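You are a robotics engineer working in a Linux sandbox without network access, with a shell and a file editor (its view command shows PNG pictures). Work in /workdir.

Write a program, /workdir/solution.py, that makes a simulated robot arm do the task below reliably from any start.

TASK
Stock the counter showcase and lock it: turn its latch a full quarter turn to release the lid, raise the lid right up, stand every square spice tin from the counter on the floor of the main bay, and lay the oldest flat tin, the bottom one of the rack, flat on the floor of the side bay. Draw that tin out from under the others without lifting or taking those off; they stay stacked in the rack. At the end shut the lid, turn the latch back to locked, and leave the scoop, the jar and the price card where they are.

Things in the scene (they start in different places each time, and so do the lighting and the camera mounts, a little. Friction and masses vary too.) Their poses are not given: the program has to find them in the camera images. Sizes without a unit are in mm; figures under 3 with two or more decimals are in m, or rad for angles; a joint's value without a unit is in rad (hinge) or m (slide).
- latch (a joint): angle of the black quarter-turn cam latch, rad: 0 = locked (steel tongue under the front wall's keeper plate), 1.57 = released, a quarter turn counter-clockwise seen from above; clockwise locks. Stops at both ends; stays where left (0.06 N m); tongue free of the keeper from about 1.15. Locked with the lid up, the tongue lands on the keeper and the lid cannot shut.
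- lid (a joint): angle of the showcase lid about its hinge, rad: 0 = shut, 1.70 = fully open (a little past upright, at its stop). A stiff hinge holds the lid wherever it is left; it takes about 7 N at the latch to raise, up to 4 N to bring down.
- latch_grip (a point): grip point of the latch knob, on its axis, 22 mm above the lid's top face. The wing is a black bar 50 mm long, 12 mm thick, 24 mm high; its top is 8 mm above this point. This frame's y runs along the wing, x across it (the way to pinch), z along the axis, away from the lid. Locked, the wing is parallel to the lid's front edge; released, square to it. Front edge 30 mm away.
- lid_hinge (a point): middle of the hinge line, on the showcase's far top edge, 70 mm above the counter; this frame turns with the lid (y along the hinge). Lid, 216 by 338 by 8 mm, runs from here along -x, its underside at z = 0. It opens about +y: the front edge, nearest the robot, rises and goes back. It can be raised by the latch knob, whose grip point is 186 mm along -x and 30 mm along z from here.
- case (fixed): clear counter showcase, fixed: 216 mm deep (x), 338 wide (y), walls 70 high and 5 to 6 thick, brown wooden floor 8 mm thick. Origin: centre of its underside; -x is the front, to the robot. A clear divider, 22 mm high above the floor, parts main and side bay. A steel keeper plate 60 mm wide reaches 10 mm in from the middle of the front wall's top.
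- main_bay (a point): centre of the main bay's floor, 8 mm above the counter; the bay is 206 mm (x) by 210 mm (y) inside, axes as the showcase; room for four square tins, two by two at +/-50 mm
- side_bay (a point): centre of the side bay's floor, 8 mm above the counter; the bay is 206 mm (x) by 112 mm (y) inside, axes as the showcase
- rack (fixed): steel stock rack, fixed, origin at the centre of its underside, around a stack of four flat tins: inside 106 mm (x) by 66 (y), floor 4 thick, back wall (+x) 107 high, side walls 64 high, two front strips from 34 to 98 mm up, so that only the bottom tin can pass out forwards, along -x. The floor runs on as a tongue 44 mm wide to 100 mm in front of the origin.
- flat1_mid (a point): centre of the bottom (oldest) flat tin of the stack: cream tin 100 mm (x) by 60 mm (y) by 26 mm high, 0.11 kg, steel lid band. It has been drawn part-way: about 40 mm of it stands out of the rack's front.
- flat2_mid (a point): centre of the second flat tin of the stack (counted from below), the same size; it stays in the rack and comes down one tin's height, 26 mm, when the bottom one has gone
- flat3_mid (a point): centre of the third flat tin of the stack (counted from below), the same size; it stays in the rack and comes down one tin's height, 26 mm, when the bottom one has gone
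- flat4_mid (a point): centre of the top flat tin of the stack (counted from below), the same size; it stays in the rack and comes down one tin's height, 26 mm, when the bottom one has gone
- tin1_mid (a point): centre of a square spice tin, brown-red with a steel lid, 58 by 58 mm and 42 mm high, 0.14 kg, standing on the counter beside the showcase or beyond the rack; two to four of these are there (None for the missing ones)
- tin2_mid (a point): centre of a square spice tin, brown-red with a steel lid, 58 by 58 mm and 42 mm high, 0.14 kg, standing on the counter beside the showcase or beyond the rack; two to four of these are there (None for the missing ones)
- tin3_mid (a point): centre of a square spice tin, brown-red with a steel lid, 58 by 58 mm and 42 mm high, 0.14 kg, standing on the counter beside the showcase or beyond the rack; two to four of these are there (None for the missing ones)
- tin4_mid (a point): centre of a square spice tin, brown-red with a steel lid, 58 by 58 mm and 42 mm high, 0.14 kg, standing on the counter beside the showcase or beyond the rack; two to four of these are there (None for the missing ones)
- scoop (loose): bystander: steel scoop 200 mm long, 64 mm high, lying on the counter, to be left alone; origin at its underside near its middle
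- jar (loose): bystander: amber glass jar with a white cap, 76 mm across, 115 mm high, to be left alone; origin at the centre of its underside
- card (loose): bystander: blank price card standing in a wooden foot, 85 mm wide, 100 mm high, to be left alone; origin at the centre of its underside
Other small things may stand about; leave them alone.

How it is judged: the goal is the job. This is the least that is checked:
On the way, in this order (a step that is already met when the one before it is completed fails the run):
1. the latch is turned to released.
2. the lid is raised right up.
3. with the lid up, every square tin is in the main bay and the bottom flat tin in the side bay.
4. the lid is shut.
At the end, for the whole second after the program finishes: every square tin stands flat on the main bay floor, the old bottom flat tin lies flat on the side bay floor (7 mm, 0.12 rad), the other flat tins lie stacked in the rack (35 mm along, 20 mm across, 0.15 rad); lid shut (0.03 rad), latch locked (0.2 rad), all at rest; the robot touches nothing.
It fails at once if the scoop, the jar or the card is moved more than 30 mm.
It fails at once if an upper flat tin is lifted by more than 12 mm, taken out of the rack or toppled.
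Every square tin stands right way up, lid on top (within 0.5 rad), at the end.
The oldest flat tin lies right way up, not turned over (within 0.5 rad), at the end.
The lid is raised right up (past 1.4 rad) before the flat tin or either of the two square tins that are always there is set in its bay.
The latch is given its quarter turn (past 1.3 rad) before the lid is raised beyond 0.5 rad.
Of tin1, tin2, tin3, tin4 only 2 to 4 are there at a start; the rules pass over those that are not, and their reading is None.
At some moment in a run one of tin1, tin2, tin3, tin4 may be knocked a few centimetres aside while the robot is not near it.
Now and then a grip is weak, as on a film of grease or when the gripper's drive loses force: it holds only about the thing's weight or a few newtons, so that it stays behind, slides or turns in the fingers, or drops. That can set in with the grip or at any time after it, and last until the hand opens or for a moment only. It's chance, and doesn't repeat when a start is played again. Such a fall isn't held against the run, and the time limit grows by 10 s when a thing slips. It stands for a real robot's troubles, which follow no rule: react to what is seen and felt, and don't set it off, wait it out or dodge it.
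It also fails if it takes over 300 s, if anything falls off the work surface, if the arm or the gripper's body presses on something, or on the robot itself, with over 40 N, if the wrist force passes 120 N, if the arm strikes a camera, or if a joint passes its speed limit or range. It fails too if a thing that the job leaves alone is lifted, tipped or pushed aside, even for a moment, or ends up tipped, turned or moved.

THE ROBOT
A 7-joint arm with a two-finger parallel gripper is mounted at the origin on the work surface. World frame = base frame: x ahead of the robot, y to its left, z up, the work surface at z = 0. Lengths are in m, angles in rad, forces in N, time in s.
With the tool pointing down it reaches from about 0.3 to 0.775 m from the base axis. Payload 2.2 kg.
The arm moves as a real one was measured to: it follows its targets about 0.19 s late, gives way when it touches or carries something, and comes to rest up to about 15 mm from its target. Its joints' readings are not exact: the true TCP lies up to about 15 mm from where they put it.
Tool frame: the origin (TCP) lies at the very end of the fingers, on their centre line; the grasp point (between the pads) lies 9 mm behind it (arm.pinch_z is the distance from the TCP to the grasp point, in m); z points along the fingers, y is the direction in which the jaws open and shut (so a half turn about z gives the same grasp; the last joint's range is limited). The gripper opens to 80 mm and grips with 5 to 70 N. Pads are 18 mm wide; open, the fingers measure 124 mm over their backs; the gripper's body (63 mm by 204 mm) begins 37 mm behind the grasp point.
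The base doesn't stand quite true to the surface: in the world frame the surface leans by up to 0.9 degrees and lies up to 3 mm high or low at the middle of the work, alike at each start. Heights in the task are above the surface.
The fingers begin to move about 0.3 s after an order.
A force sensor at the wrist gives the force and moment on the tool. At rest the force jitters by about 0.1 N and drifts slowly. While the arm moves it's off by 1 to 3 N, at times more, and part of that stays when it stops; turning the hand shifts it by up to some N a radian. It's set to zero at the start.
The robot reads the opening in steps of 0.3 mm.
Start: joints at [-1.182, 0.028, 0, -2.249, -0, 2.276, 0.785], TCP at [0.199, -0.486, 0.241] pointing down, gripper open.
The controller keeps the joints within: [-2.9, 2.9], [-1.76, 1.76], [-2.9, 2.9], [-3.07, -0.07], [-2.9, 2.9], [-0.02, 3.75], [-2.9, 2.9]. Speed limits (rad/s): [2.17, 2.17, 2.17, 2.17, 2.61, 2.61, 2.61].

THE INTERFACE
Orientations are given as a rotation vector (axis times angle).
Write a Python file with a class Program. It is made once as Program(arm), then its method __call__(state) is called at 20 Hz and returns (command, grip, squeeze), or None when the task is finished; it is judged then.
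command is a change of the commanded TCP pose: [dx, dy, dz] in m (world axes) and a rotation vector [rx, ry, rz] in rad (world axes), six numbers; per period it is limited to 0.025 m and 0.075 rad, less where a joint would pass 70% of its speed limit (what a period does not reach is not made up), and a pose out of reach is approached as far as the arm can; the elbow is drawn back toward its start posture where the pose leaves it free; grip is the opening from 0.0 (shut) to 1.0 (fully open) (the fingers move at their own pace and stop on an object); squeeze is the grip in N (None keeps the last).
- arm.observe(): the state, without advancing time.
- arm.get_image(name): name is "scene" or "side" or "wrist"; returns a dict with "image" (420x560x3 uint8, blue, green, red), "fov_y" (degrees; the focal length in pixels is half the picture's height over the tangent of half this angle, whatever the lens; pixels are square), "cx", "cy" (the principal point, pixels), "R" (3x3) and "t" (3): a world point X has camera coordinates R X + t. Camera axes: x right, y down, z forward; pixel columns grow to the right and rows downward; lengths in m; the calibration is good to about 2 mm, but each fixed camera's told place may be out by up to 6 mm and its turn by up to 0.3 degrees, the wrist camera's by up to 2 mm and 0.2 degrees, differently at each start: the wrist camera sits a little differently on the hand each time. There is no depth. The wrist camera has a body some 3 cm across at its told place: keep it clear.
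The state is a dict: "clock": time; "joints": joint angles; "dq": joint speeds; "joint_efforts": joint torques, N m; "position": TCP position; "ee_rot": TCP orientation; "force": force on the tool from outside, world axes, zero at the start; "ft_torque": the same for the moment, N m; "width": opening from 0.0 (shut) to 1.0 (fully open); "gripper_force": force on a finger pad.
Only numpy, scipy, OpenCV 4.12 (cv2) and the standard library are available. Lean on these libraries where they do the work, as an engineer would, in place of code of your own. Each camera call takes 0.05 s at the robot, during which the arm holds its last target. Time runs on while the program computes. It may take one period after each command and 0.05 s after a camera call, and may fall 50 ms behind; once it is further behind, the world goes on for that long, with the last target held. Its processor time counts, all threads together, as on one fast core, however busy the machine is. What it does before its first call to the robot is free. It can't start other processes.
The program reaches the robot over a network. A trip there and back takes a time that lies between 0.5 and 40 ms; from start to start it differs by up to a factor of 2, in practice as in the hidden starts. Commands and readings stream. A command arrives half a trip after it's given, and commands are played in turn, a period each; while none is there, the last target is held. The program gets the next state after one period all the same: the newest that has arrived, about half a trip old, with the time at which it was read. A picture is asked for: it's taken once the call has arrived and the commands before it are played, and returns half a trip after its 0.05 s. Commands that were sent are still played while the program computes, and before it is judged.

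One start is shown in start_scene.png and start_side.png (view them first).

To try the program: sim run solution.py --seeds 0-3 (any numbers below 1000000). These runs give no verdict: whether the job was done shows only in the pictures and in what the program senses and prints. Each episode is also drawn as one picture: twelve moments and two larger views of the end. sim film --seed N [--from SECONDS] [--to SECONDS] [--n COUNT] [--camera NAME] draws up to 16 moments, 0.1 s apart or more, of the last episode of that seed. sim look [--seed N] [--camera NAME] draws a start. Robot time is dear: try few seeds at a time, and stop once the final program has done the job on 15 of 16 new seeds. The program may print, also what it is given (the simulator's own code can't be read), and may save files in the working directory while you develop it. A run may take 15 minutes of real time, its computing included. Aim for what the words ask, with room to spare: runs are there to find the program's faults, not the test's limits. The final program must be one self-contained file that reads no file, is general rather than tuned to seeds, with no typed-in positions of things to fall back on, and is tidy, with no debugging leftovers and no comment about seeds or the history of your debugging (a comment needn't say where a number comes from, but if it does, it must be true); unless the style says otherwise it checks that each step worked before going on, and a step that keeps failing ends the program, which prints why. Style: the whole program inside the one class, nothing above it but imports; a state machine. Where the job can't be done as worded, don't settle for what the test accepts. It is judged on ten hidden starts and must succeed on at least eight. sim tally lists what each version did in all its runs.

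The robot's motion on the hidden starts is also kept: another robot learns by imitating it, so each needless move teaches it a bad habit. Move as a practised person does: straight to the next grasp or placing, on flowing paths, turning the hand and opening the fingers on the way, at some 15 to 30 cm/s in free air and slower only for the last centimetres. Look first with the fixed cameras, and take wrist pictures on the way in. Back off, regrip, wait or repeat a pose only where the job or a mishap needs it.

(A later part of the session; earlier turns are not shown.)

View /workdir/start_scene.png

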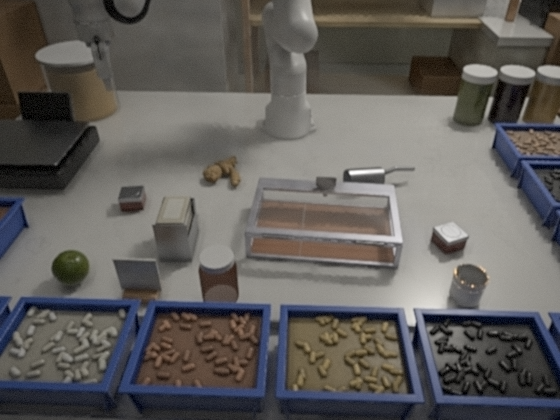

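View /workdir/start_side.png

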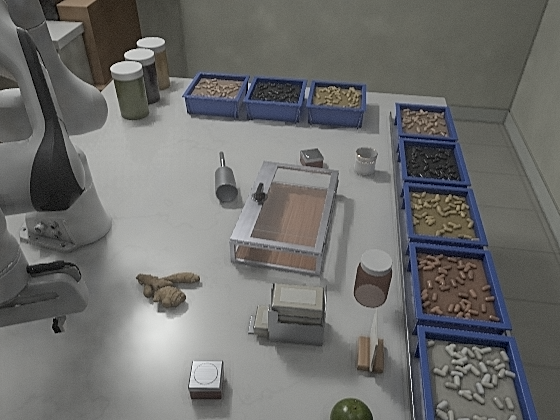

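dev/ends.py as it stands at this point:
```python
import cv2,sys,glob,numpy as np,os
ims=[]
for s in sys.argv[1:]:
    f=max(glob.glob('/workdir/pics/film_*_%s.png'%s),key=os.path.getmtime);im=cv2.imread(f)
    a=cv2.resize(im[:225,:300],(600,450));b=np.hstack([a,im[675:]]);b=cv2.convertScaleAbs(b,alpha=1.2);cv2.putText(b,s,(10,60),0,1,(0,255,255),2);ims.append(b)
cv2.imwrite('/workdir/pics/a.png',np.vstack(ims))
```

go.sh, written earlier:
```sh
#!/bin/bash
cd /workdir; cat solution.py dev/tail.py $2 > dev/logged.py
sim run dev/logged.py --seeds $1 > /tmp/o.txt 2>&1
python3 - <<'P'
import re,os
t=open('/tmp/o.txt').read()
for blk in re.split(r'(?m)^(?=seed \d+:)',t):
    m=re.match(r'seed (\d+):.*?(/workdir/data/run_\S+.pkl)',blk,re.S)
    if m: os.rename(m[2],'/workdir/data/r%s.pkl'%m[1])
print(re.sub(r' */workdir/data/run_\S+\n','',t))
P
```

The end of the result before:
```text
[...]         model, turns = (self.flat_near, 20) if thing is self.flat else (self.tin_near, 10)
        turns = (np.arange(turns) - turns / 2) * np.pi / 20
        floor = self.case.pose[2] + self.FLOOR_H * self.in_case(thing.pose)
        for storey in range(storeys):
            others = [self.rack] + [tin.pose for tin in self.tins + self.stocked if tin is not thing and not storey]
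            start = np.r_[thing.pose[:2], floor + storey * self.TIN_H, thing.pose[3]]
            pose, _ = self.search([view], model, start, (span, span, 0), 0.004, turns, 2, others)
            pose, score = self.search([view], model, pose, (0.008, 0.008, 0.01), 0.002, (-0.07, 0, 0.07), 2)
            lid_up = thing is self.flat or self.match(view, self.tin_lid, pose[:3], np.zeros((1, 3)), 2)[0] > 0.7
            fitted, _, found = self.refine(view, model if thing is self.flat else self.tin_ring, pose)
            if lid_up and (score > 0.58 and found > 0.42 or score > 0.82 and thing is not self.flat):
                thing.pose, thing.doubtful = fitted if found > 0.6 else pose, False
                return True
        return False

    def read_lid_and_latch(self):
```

```bash
cd /workdir/dev; cat > crowd.py <<'E'

Logged = Program
class Program(Logged):
    faked=0
    def place(s):
        if s.faked: return (yield from Logged.place(s))
        s.faked=1;true=s.slot;t=s.target;s.slot=(0.004,0.052,true[2])
        r=yield from Logged.place(s)
        if s.stocked: t.pose=t.pose+np.r_[s.rot_z(s.case.pose[3])@(true[0]-.004,true[1]-.052,0),0]
        else: s.faked=0
        return r
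E
./go.sh 104,105 dev/crowd.py | grep -v drawn
```

```text
seed 104: ran (47.04 s, 0.23 s of it while the program computed)
  peaks (forces smoothed over 0.04 s; joint_speed as a share of its limit): {'wrist_N': 17.8, 'joint_speed': 0.58}
  printed:
    18.2 s: a tin in the main bay is in the way; trying again.
    25.1 s: a tin in the main bay is in the way; trying again.
       counter knock 31.5 [  50.  -15.    0. -262.]
    31.9 s: a tin in the main bay is in the way; trying again.
    38.6 s: a tin in the main bay is in the way; trying again.
    Giving up: a tin in the main bay is in the way, 5 times.
    survey@0.0 grasp_knob@0.0 turn_latch@4.9 swing_lid@6.8 grasp_tin@9.7 place@13.9 grasp_tin@18.2 place@21.1 grasp_tin@25.1 place@28.0 grasp_tin@31.9 place@34.8 grasp_tin@38.6 place@41.5 end@45.6
       weak: 4.9 13.8
seed 105: ran (46.13 s, 0.17 s of it while the program computed)
  peaks (forces smoothed over 0.04 s; joint_speed as a share of its limit): {'wrist_N': 19.19, 'joint_speed': 0.57}
  printed:
    17.7 s: a tin in the main bay is in the way; trying again.
    24.4 s: a tin in the main bay is in the way; trying again.
    31.2 s: a tin in the main bay is in the way; trying again.
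    37.8 s: a tin in the main bay is in the way; trying again.
    Giving up: a tin in the main bay is in the way, 5 times.
    survey@0.0 grasp_knob@0.0 turn_latch@4.8 swing_lid@6.7 grasp_tin@9.5 place@13.8 grasp_tin@17.7 place@20.5 grasp_tin@24.4 place@27.3 grasp_tin@31.2 place@34.1 grasp_tin@37.8 place@40.7 end@44.6
       weak: 4.8 13.7
2 run
```

```bash
cd /workdir/dev; cat > crowd.py <<'E'

Logged = Program
class Program(Logged):
    faked=0
    def place(s):
        if not s.faked: s.faked=1;s.true=s.slot;s.slot=(0.004,0.052,s.true[2])
        return (yield from Logged.place(s))
    def set_stocked(s,t,b):
        if b and s.faked==1: s.faked=2;t.pose=t.pose+np.r_[s.rot_z(s.case.pose[3])@(s.true[0]-.004,s.true[1]-.052,0),0]
        Logged.set_stocked(s,t,b)
E
./go.sh 104,105 dev/crowd.py | grep -v drawn
```

```text
seed 104: ran (83.18 s, 0.28 s of it while the program computed)
  peaks (forces smoothed over 0.04 s; joint_speed as a share of its limit): {'wrist_N': 17.57, 'joint_speed': 0.58}
  printed:
       spot 23.6 tin 0.07 True [-39. -43.  -3.  -0.] q0.66 0.79 cpu0.02
    23.8 s: a tin's slot is blocked; trying again.
    27.4 s: a tin in the main bay is in the way; trying again.
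       counter knock 34.2 [ 40. -10.  -9.   0.]
    The showcase is stocked and locked.
    survey@0.0 grasp_knob@0.0 turn_latch@4.9 swing_lid@6.8 grasp_tin@9.7 place@13.9 grasp_tin@18.2 place@21.6 put_back@23.8 grasp_tin@27.4 place@30.6 grasp_tin@34.6 place@38.0 grasp_tin@42.1 place@46.7 grasp_tin@51.6 place@55.7 draw_flat@61.0 shift_grip@67.4 place@68.5 grasp_knob@72.7 swing_lid@76.2 turn_latch@78.3 finish@80.2 end@81.5
       weak: 4.9 13.8 46.6 76.2
seed 105: ran (75.43 s, 0.22 s of it while the program computed)
  peaks (forces smoothed over 0.04 s; joint_speed as a share of its limit): {'wrist_N': 19.22, 'joint_speed': 0.6}
  printed:
       spot 24.8 tin 0.07 True [-55. -47.  -1.  -0.] q0.84 0.82 cpu0.02
    24.9 s: a tin's slot is blocked; trying again.
    30.1 s: a tin in the main bay is in the way; trying again.
    43.2 s: a tin slipped from the fingers; trying again.
       spot 50.6 tin 0.07 True [-32.  14.  -3. -70.] q0.22 0.70 cpu0.02
       spot 66.5 tin 0.08 True [12. -4.  9.  0.] q0.68 0.38 cpu0.01
    The showcase is stocked and locked.
    survey@0.0 grasp_knob@0.0 turn_latch@4.9 swing_lid@6.7 grasp_tin@9.6 place@13.8 grasp_tin@17.8 place@22.2 grasp_tin@30.1 place@34.9 grasp_tin@38.5 place@42.7 find_target@43.2 grasp_tin@44.1 place@47.4 draw_flat@52.8 shift_grip@59.4 place@60.6 grasp_knob@65.0 swing_lid@68.5 turn_latch@70.7 finish@72.5 end@73.9
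       weak: 4.9 13.8 22.1 42.9 43.1 68.5
2 run
```

```bash
cd /workdir; python3 - <<'E'
import re,ast
s=open('solution.py').read();t=ast.parse(s)
c=[n for n in t.body if isinstance(n,ast.ClassDef)][0]
names=[n.name for n in c.body if isinstance(n,ast.FunctionDef)]+[x.id for n in c.body if isinstance(n,ast.Assign) for x in ast.walk(n.targets[0]) if isinstance(x,ast.Name)]+re.findall(r'self\.(\w+) =',s)
print([n for n in set(names) if len(re.findall(r'\b%s\b'%n,s))<2],[type(n).__name__ for n in t.body],max(map(len,s.splitlines())),len(s.splitlines()))
E
grep -n "print(\|seed" solution.py; md5sum solution.py; sim run solution.py --seeds 200-203 | grep -v drawn; sim run solution.py --seeds 204-207 | grep -v drawn; python3 dev/ends.py 200 201 202 203; cp pics/a.png pics/b.png; python3 dev/ends.py 204 205 206 207
```

View /workdir/pics/b.png

View /workdir/pics/a.png

```text
['__init__', '__call__'] ['ImportFrom', 'ImportFrom', 'Import', 'Import', 'ImportFrom', 'ImportFrom', 'ClassDef'] 122 1374
95:        print(f"{self.state['clock']:.1f} s: {why}; trying again.")
100:        print(f"Giving up: {why}.")
393:        print("The showcase is stocked and locked.")
5e8a631390217e37df6141dbf46601b6  solution.py
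seed 200: ran (47.59 s, 0.28 s of it while the program computed)
  peaks (forces smoothed over 0.04 s; joint_speed as a share of its limit): {'wrist_N': 19.07, 'joint_speed': 0.6}
  printed:
    The showcase is stocked and locked.
seed 201: ran (65.91 s, 0.23 s of it while the program computed)
  peaks (forces smoothed over 0.04 s; joint_speed as a share of its limit): {'wrist_N': 19.35, 'joint_speed': 0.6}
  printed:
    The showcase is stocked and locked.
seed 202: ran (64.66 s, 0.22 s of it while the program computed)
  peaks (forces smoothed over 0.04 s; joint_speed as a share of its limit): {'wrist_N': 20.15, 'joint_speed': 0.57}
  printed:
    The showcase is stocked and locked.
seed 203: ran (64.75 s, 0.22 s of it while the program computed)
  peaks (forces smoothed over 0.04 s; joint_speed as a share of its limit): {'wrist_N': 18.91, 'joint_speed': 0.59}
  printed:
    The showcase is stocked and locked.
4 run
seed 204: ran (65.38 s, 0.25 s of it while the program computed)
  peaks (forces smoothed over 0.04 s; joint_speed as a share of its limit): {'wrist_N': 18.76, 'joint_speed': 0.58}
  printed:
    The showcase is stocked and locked.
seed 205: ran (59.1 s, 0.3 s of it while the program computed)
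  peaks (forces smoothed over 0.04 s; joint_speed as a share of its limit): {'wrist_N': 18.39, 'joint_speed': 0.58}
  printed:
    The showcase is stocked and locked.
seed 206: ran (58.78 s, 0.25 s of it while the program computed)
  peaks (forces smoothed over 0.04 s; joint_speed as a share of its limit): {'wrist_N': 22.81, 'joint_speed': 0.59}
  printed:
    26.2 s: a square tin was missed; trying again.
    The showcase is stocked and locked.
seed 207: ran (55.43 s, 0.24 s of it while the program computed)
  peaks (forces smoothed over 0.04 s; joint_speed as a share of its limit): {'wrist_N': 20.32, 'joint_speed': 0.57}
  printed:
    The showcase is stocked and locked.
4 run
```

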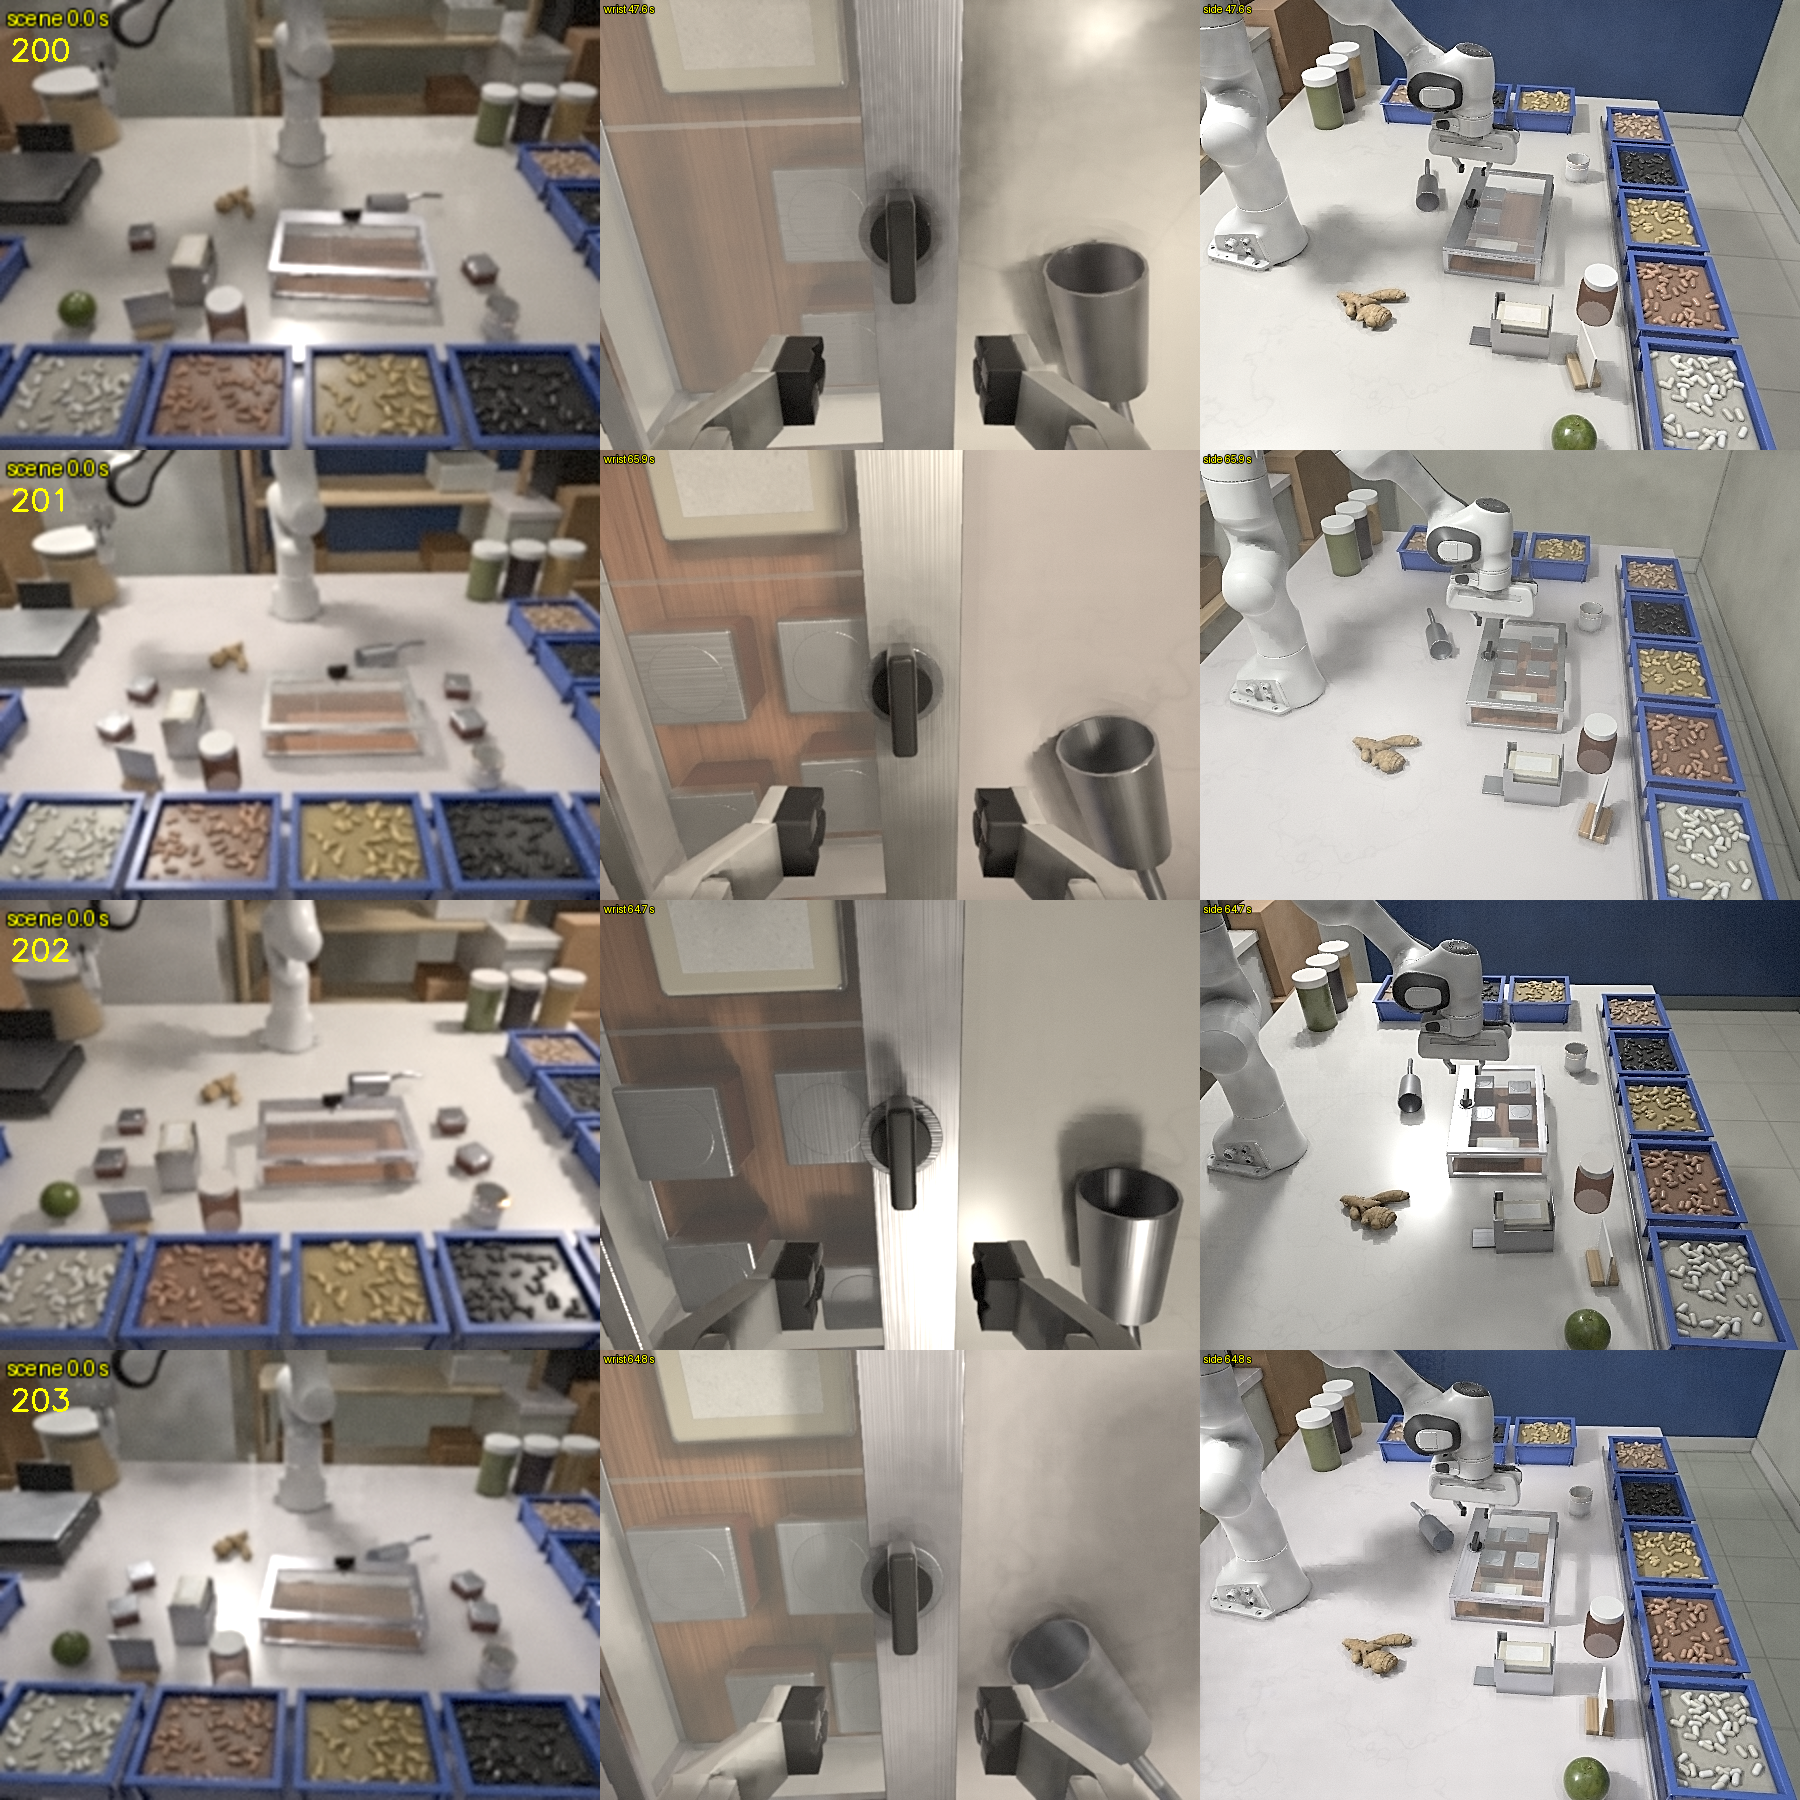

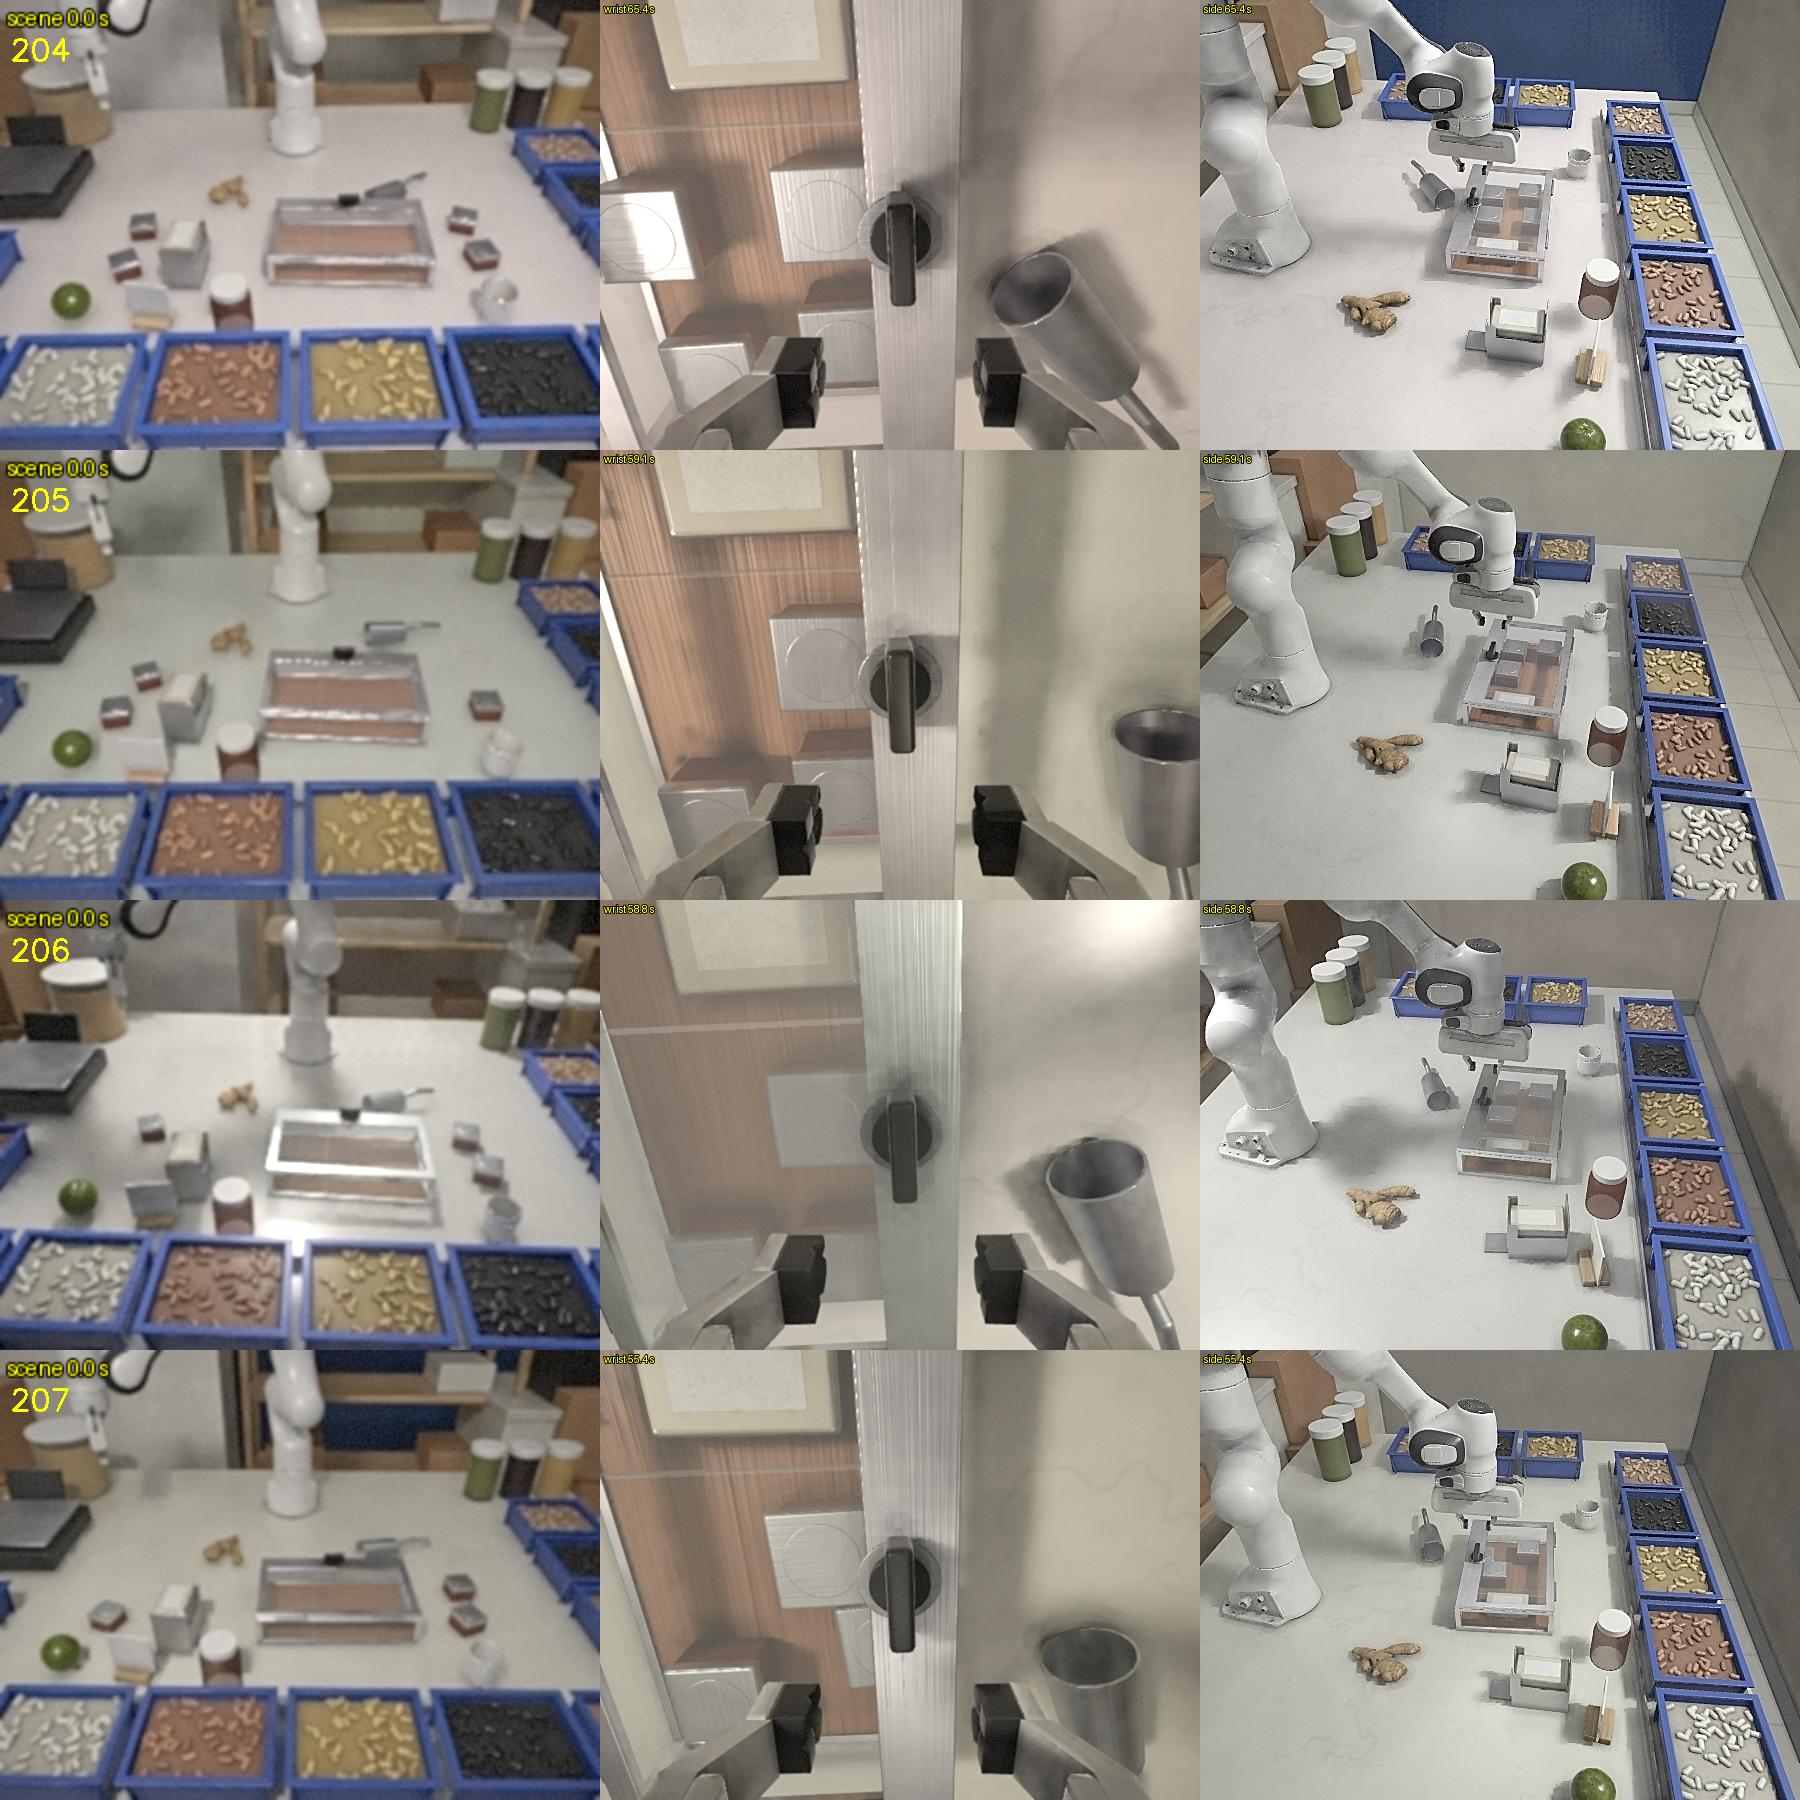

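```bash
cd /workdir && md5sum solution.py && sim film --seed 206 --from 23.5 --to 27.5 --n 16 --camera side
```

```bash
cd /workdir && sim run solution.py --seeds 208-211 && python3 dev/ends.py 208 209 210 211
```

```text
5e8a631390217e37df6141dbf46601b6  solution.py
picture: /workdir/pics/part_3_206.png
```

```text
seed 208: ran (47.94 s, 0.23 s of it while the program computed)
  peaks (forces smoothed over 0.04 s; joint_speed as a share of its limit): {'wrist_N': 18.44, 'joint_speed': 0.59}
  printed:
    The showcase is stocked and locked.
seed 209: ran (58.29 s, 0.43 s of it while the program computed)
  peaks (forces smoothed over 0.04 s; joint_speed as a share of its limit): {'wrist_N': 19.13, 'joint_speed': 0.6}
  printed:
    The showcase is stocked and locked.
seed 210: ran (58.8 s, 0.33 s of it while the program computed)
  peaks (forces smoothed over 0.04 s; joint_speed as a share of its limit): {'wrist_N': 18.85, 'joint_speed': 0.57}
  printed:
    26.0 s: a square tin was missed; trying again.
    The showcase is stocked and locked.
seed 211: ran (60.47 s, 0.43 s of it while the program computed)
  peaks (forces smoothed over 0.04 s; joint_speed as a share of its limit): {'wrist_N': 18.74, 'joint_speed': 0.62}
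  printed:
    The showcase is stocked and locked.
seed 208 drawn, picture: /workdir/pics/film_77_208.png
seed 209 drawn, picture: /workdir/pics/film_77_209.png
seed 210 drawn, picture: /workdir/pics/film_77_210.png
seed 211 drawn, picture: /workdir/pics/film_77_211.png
4 run
```

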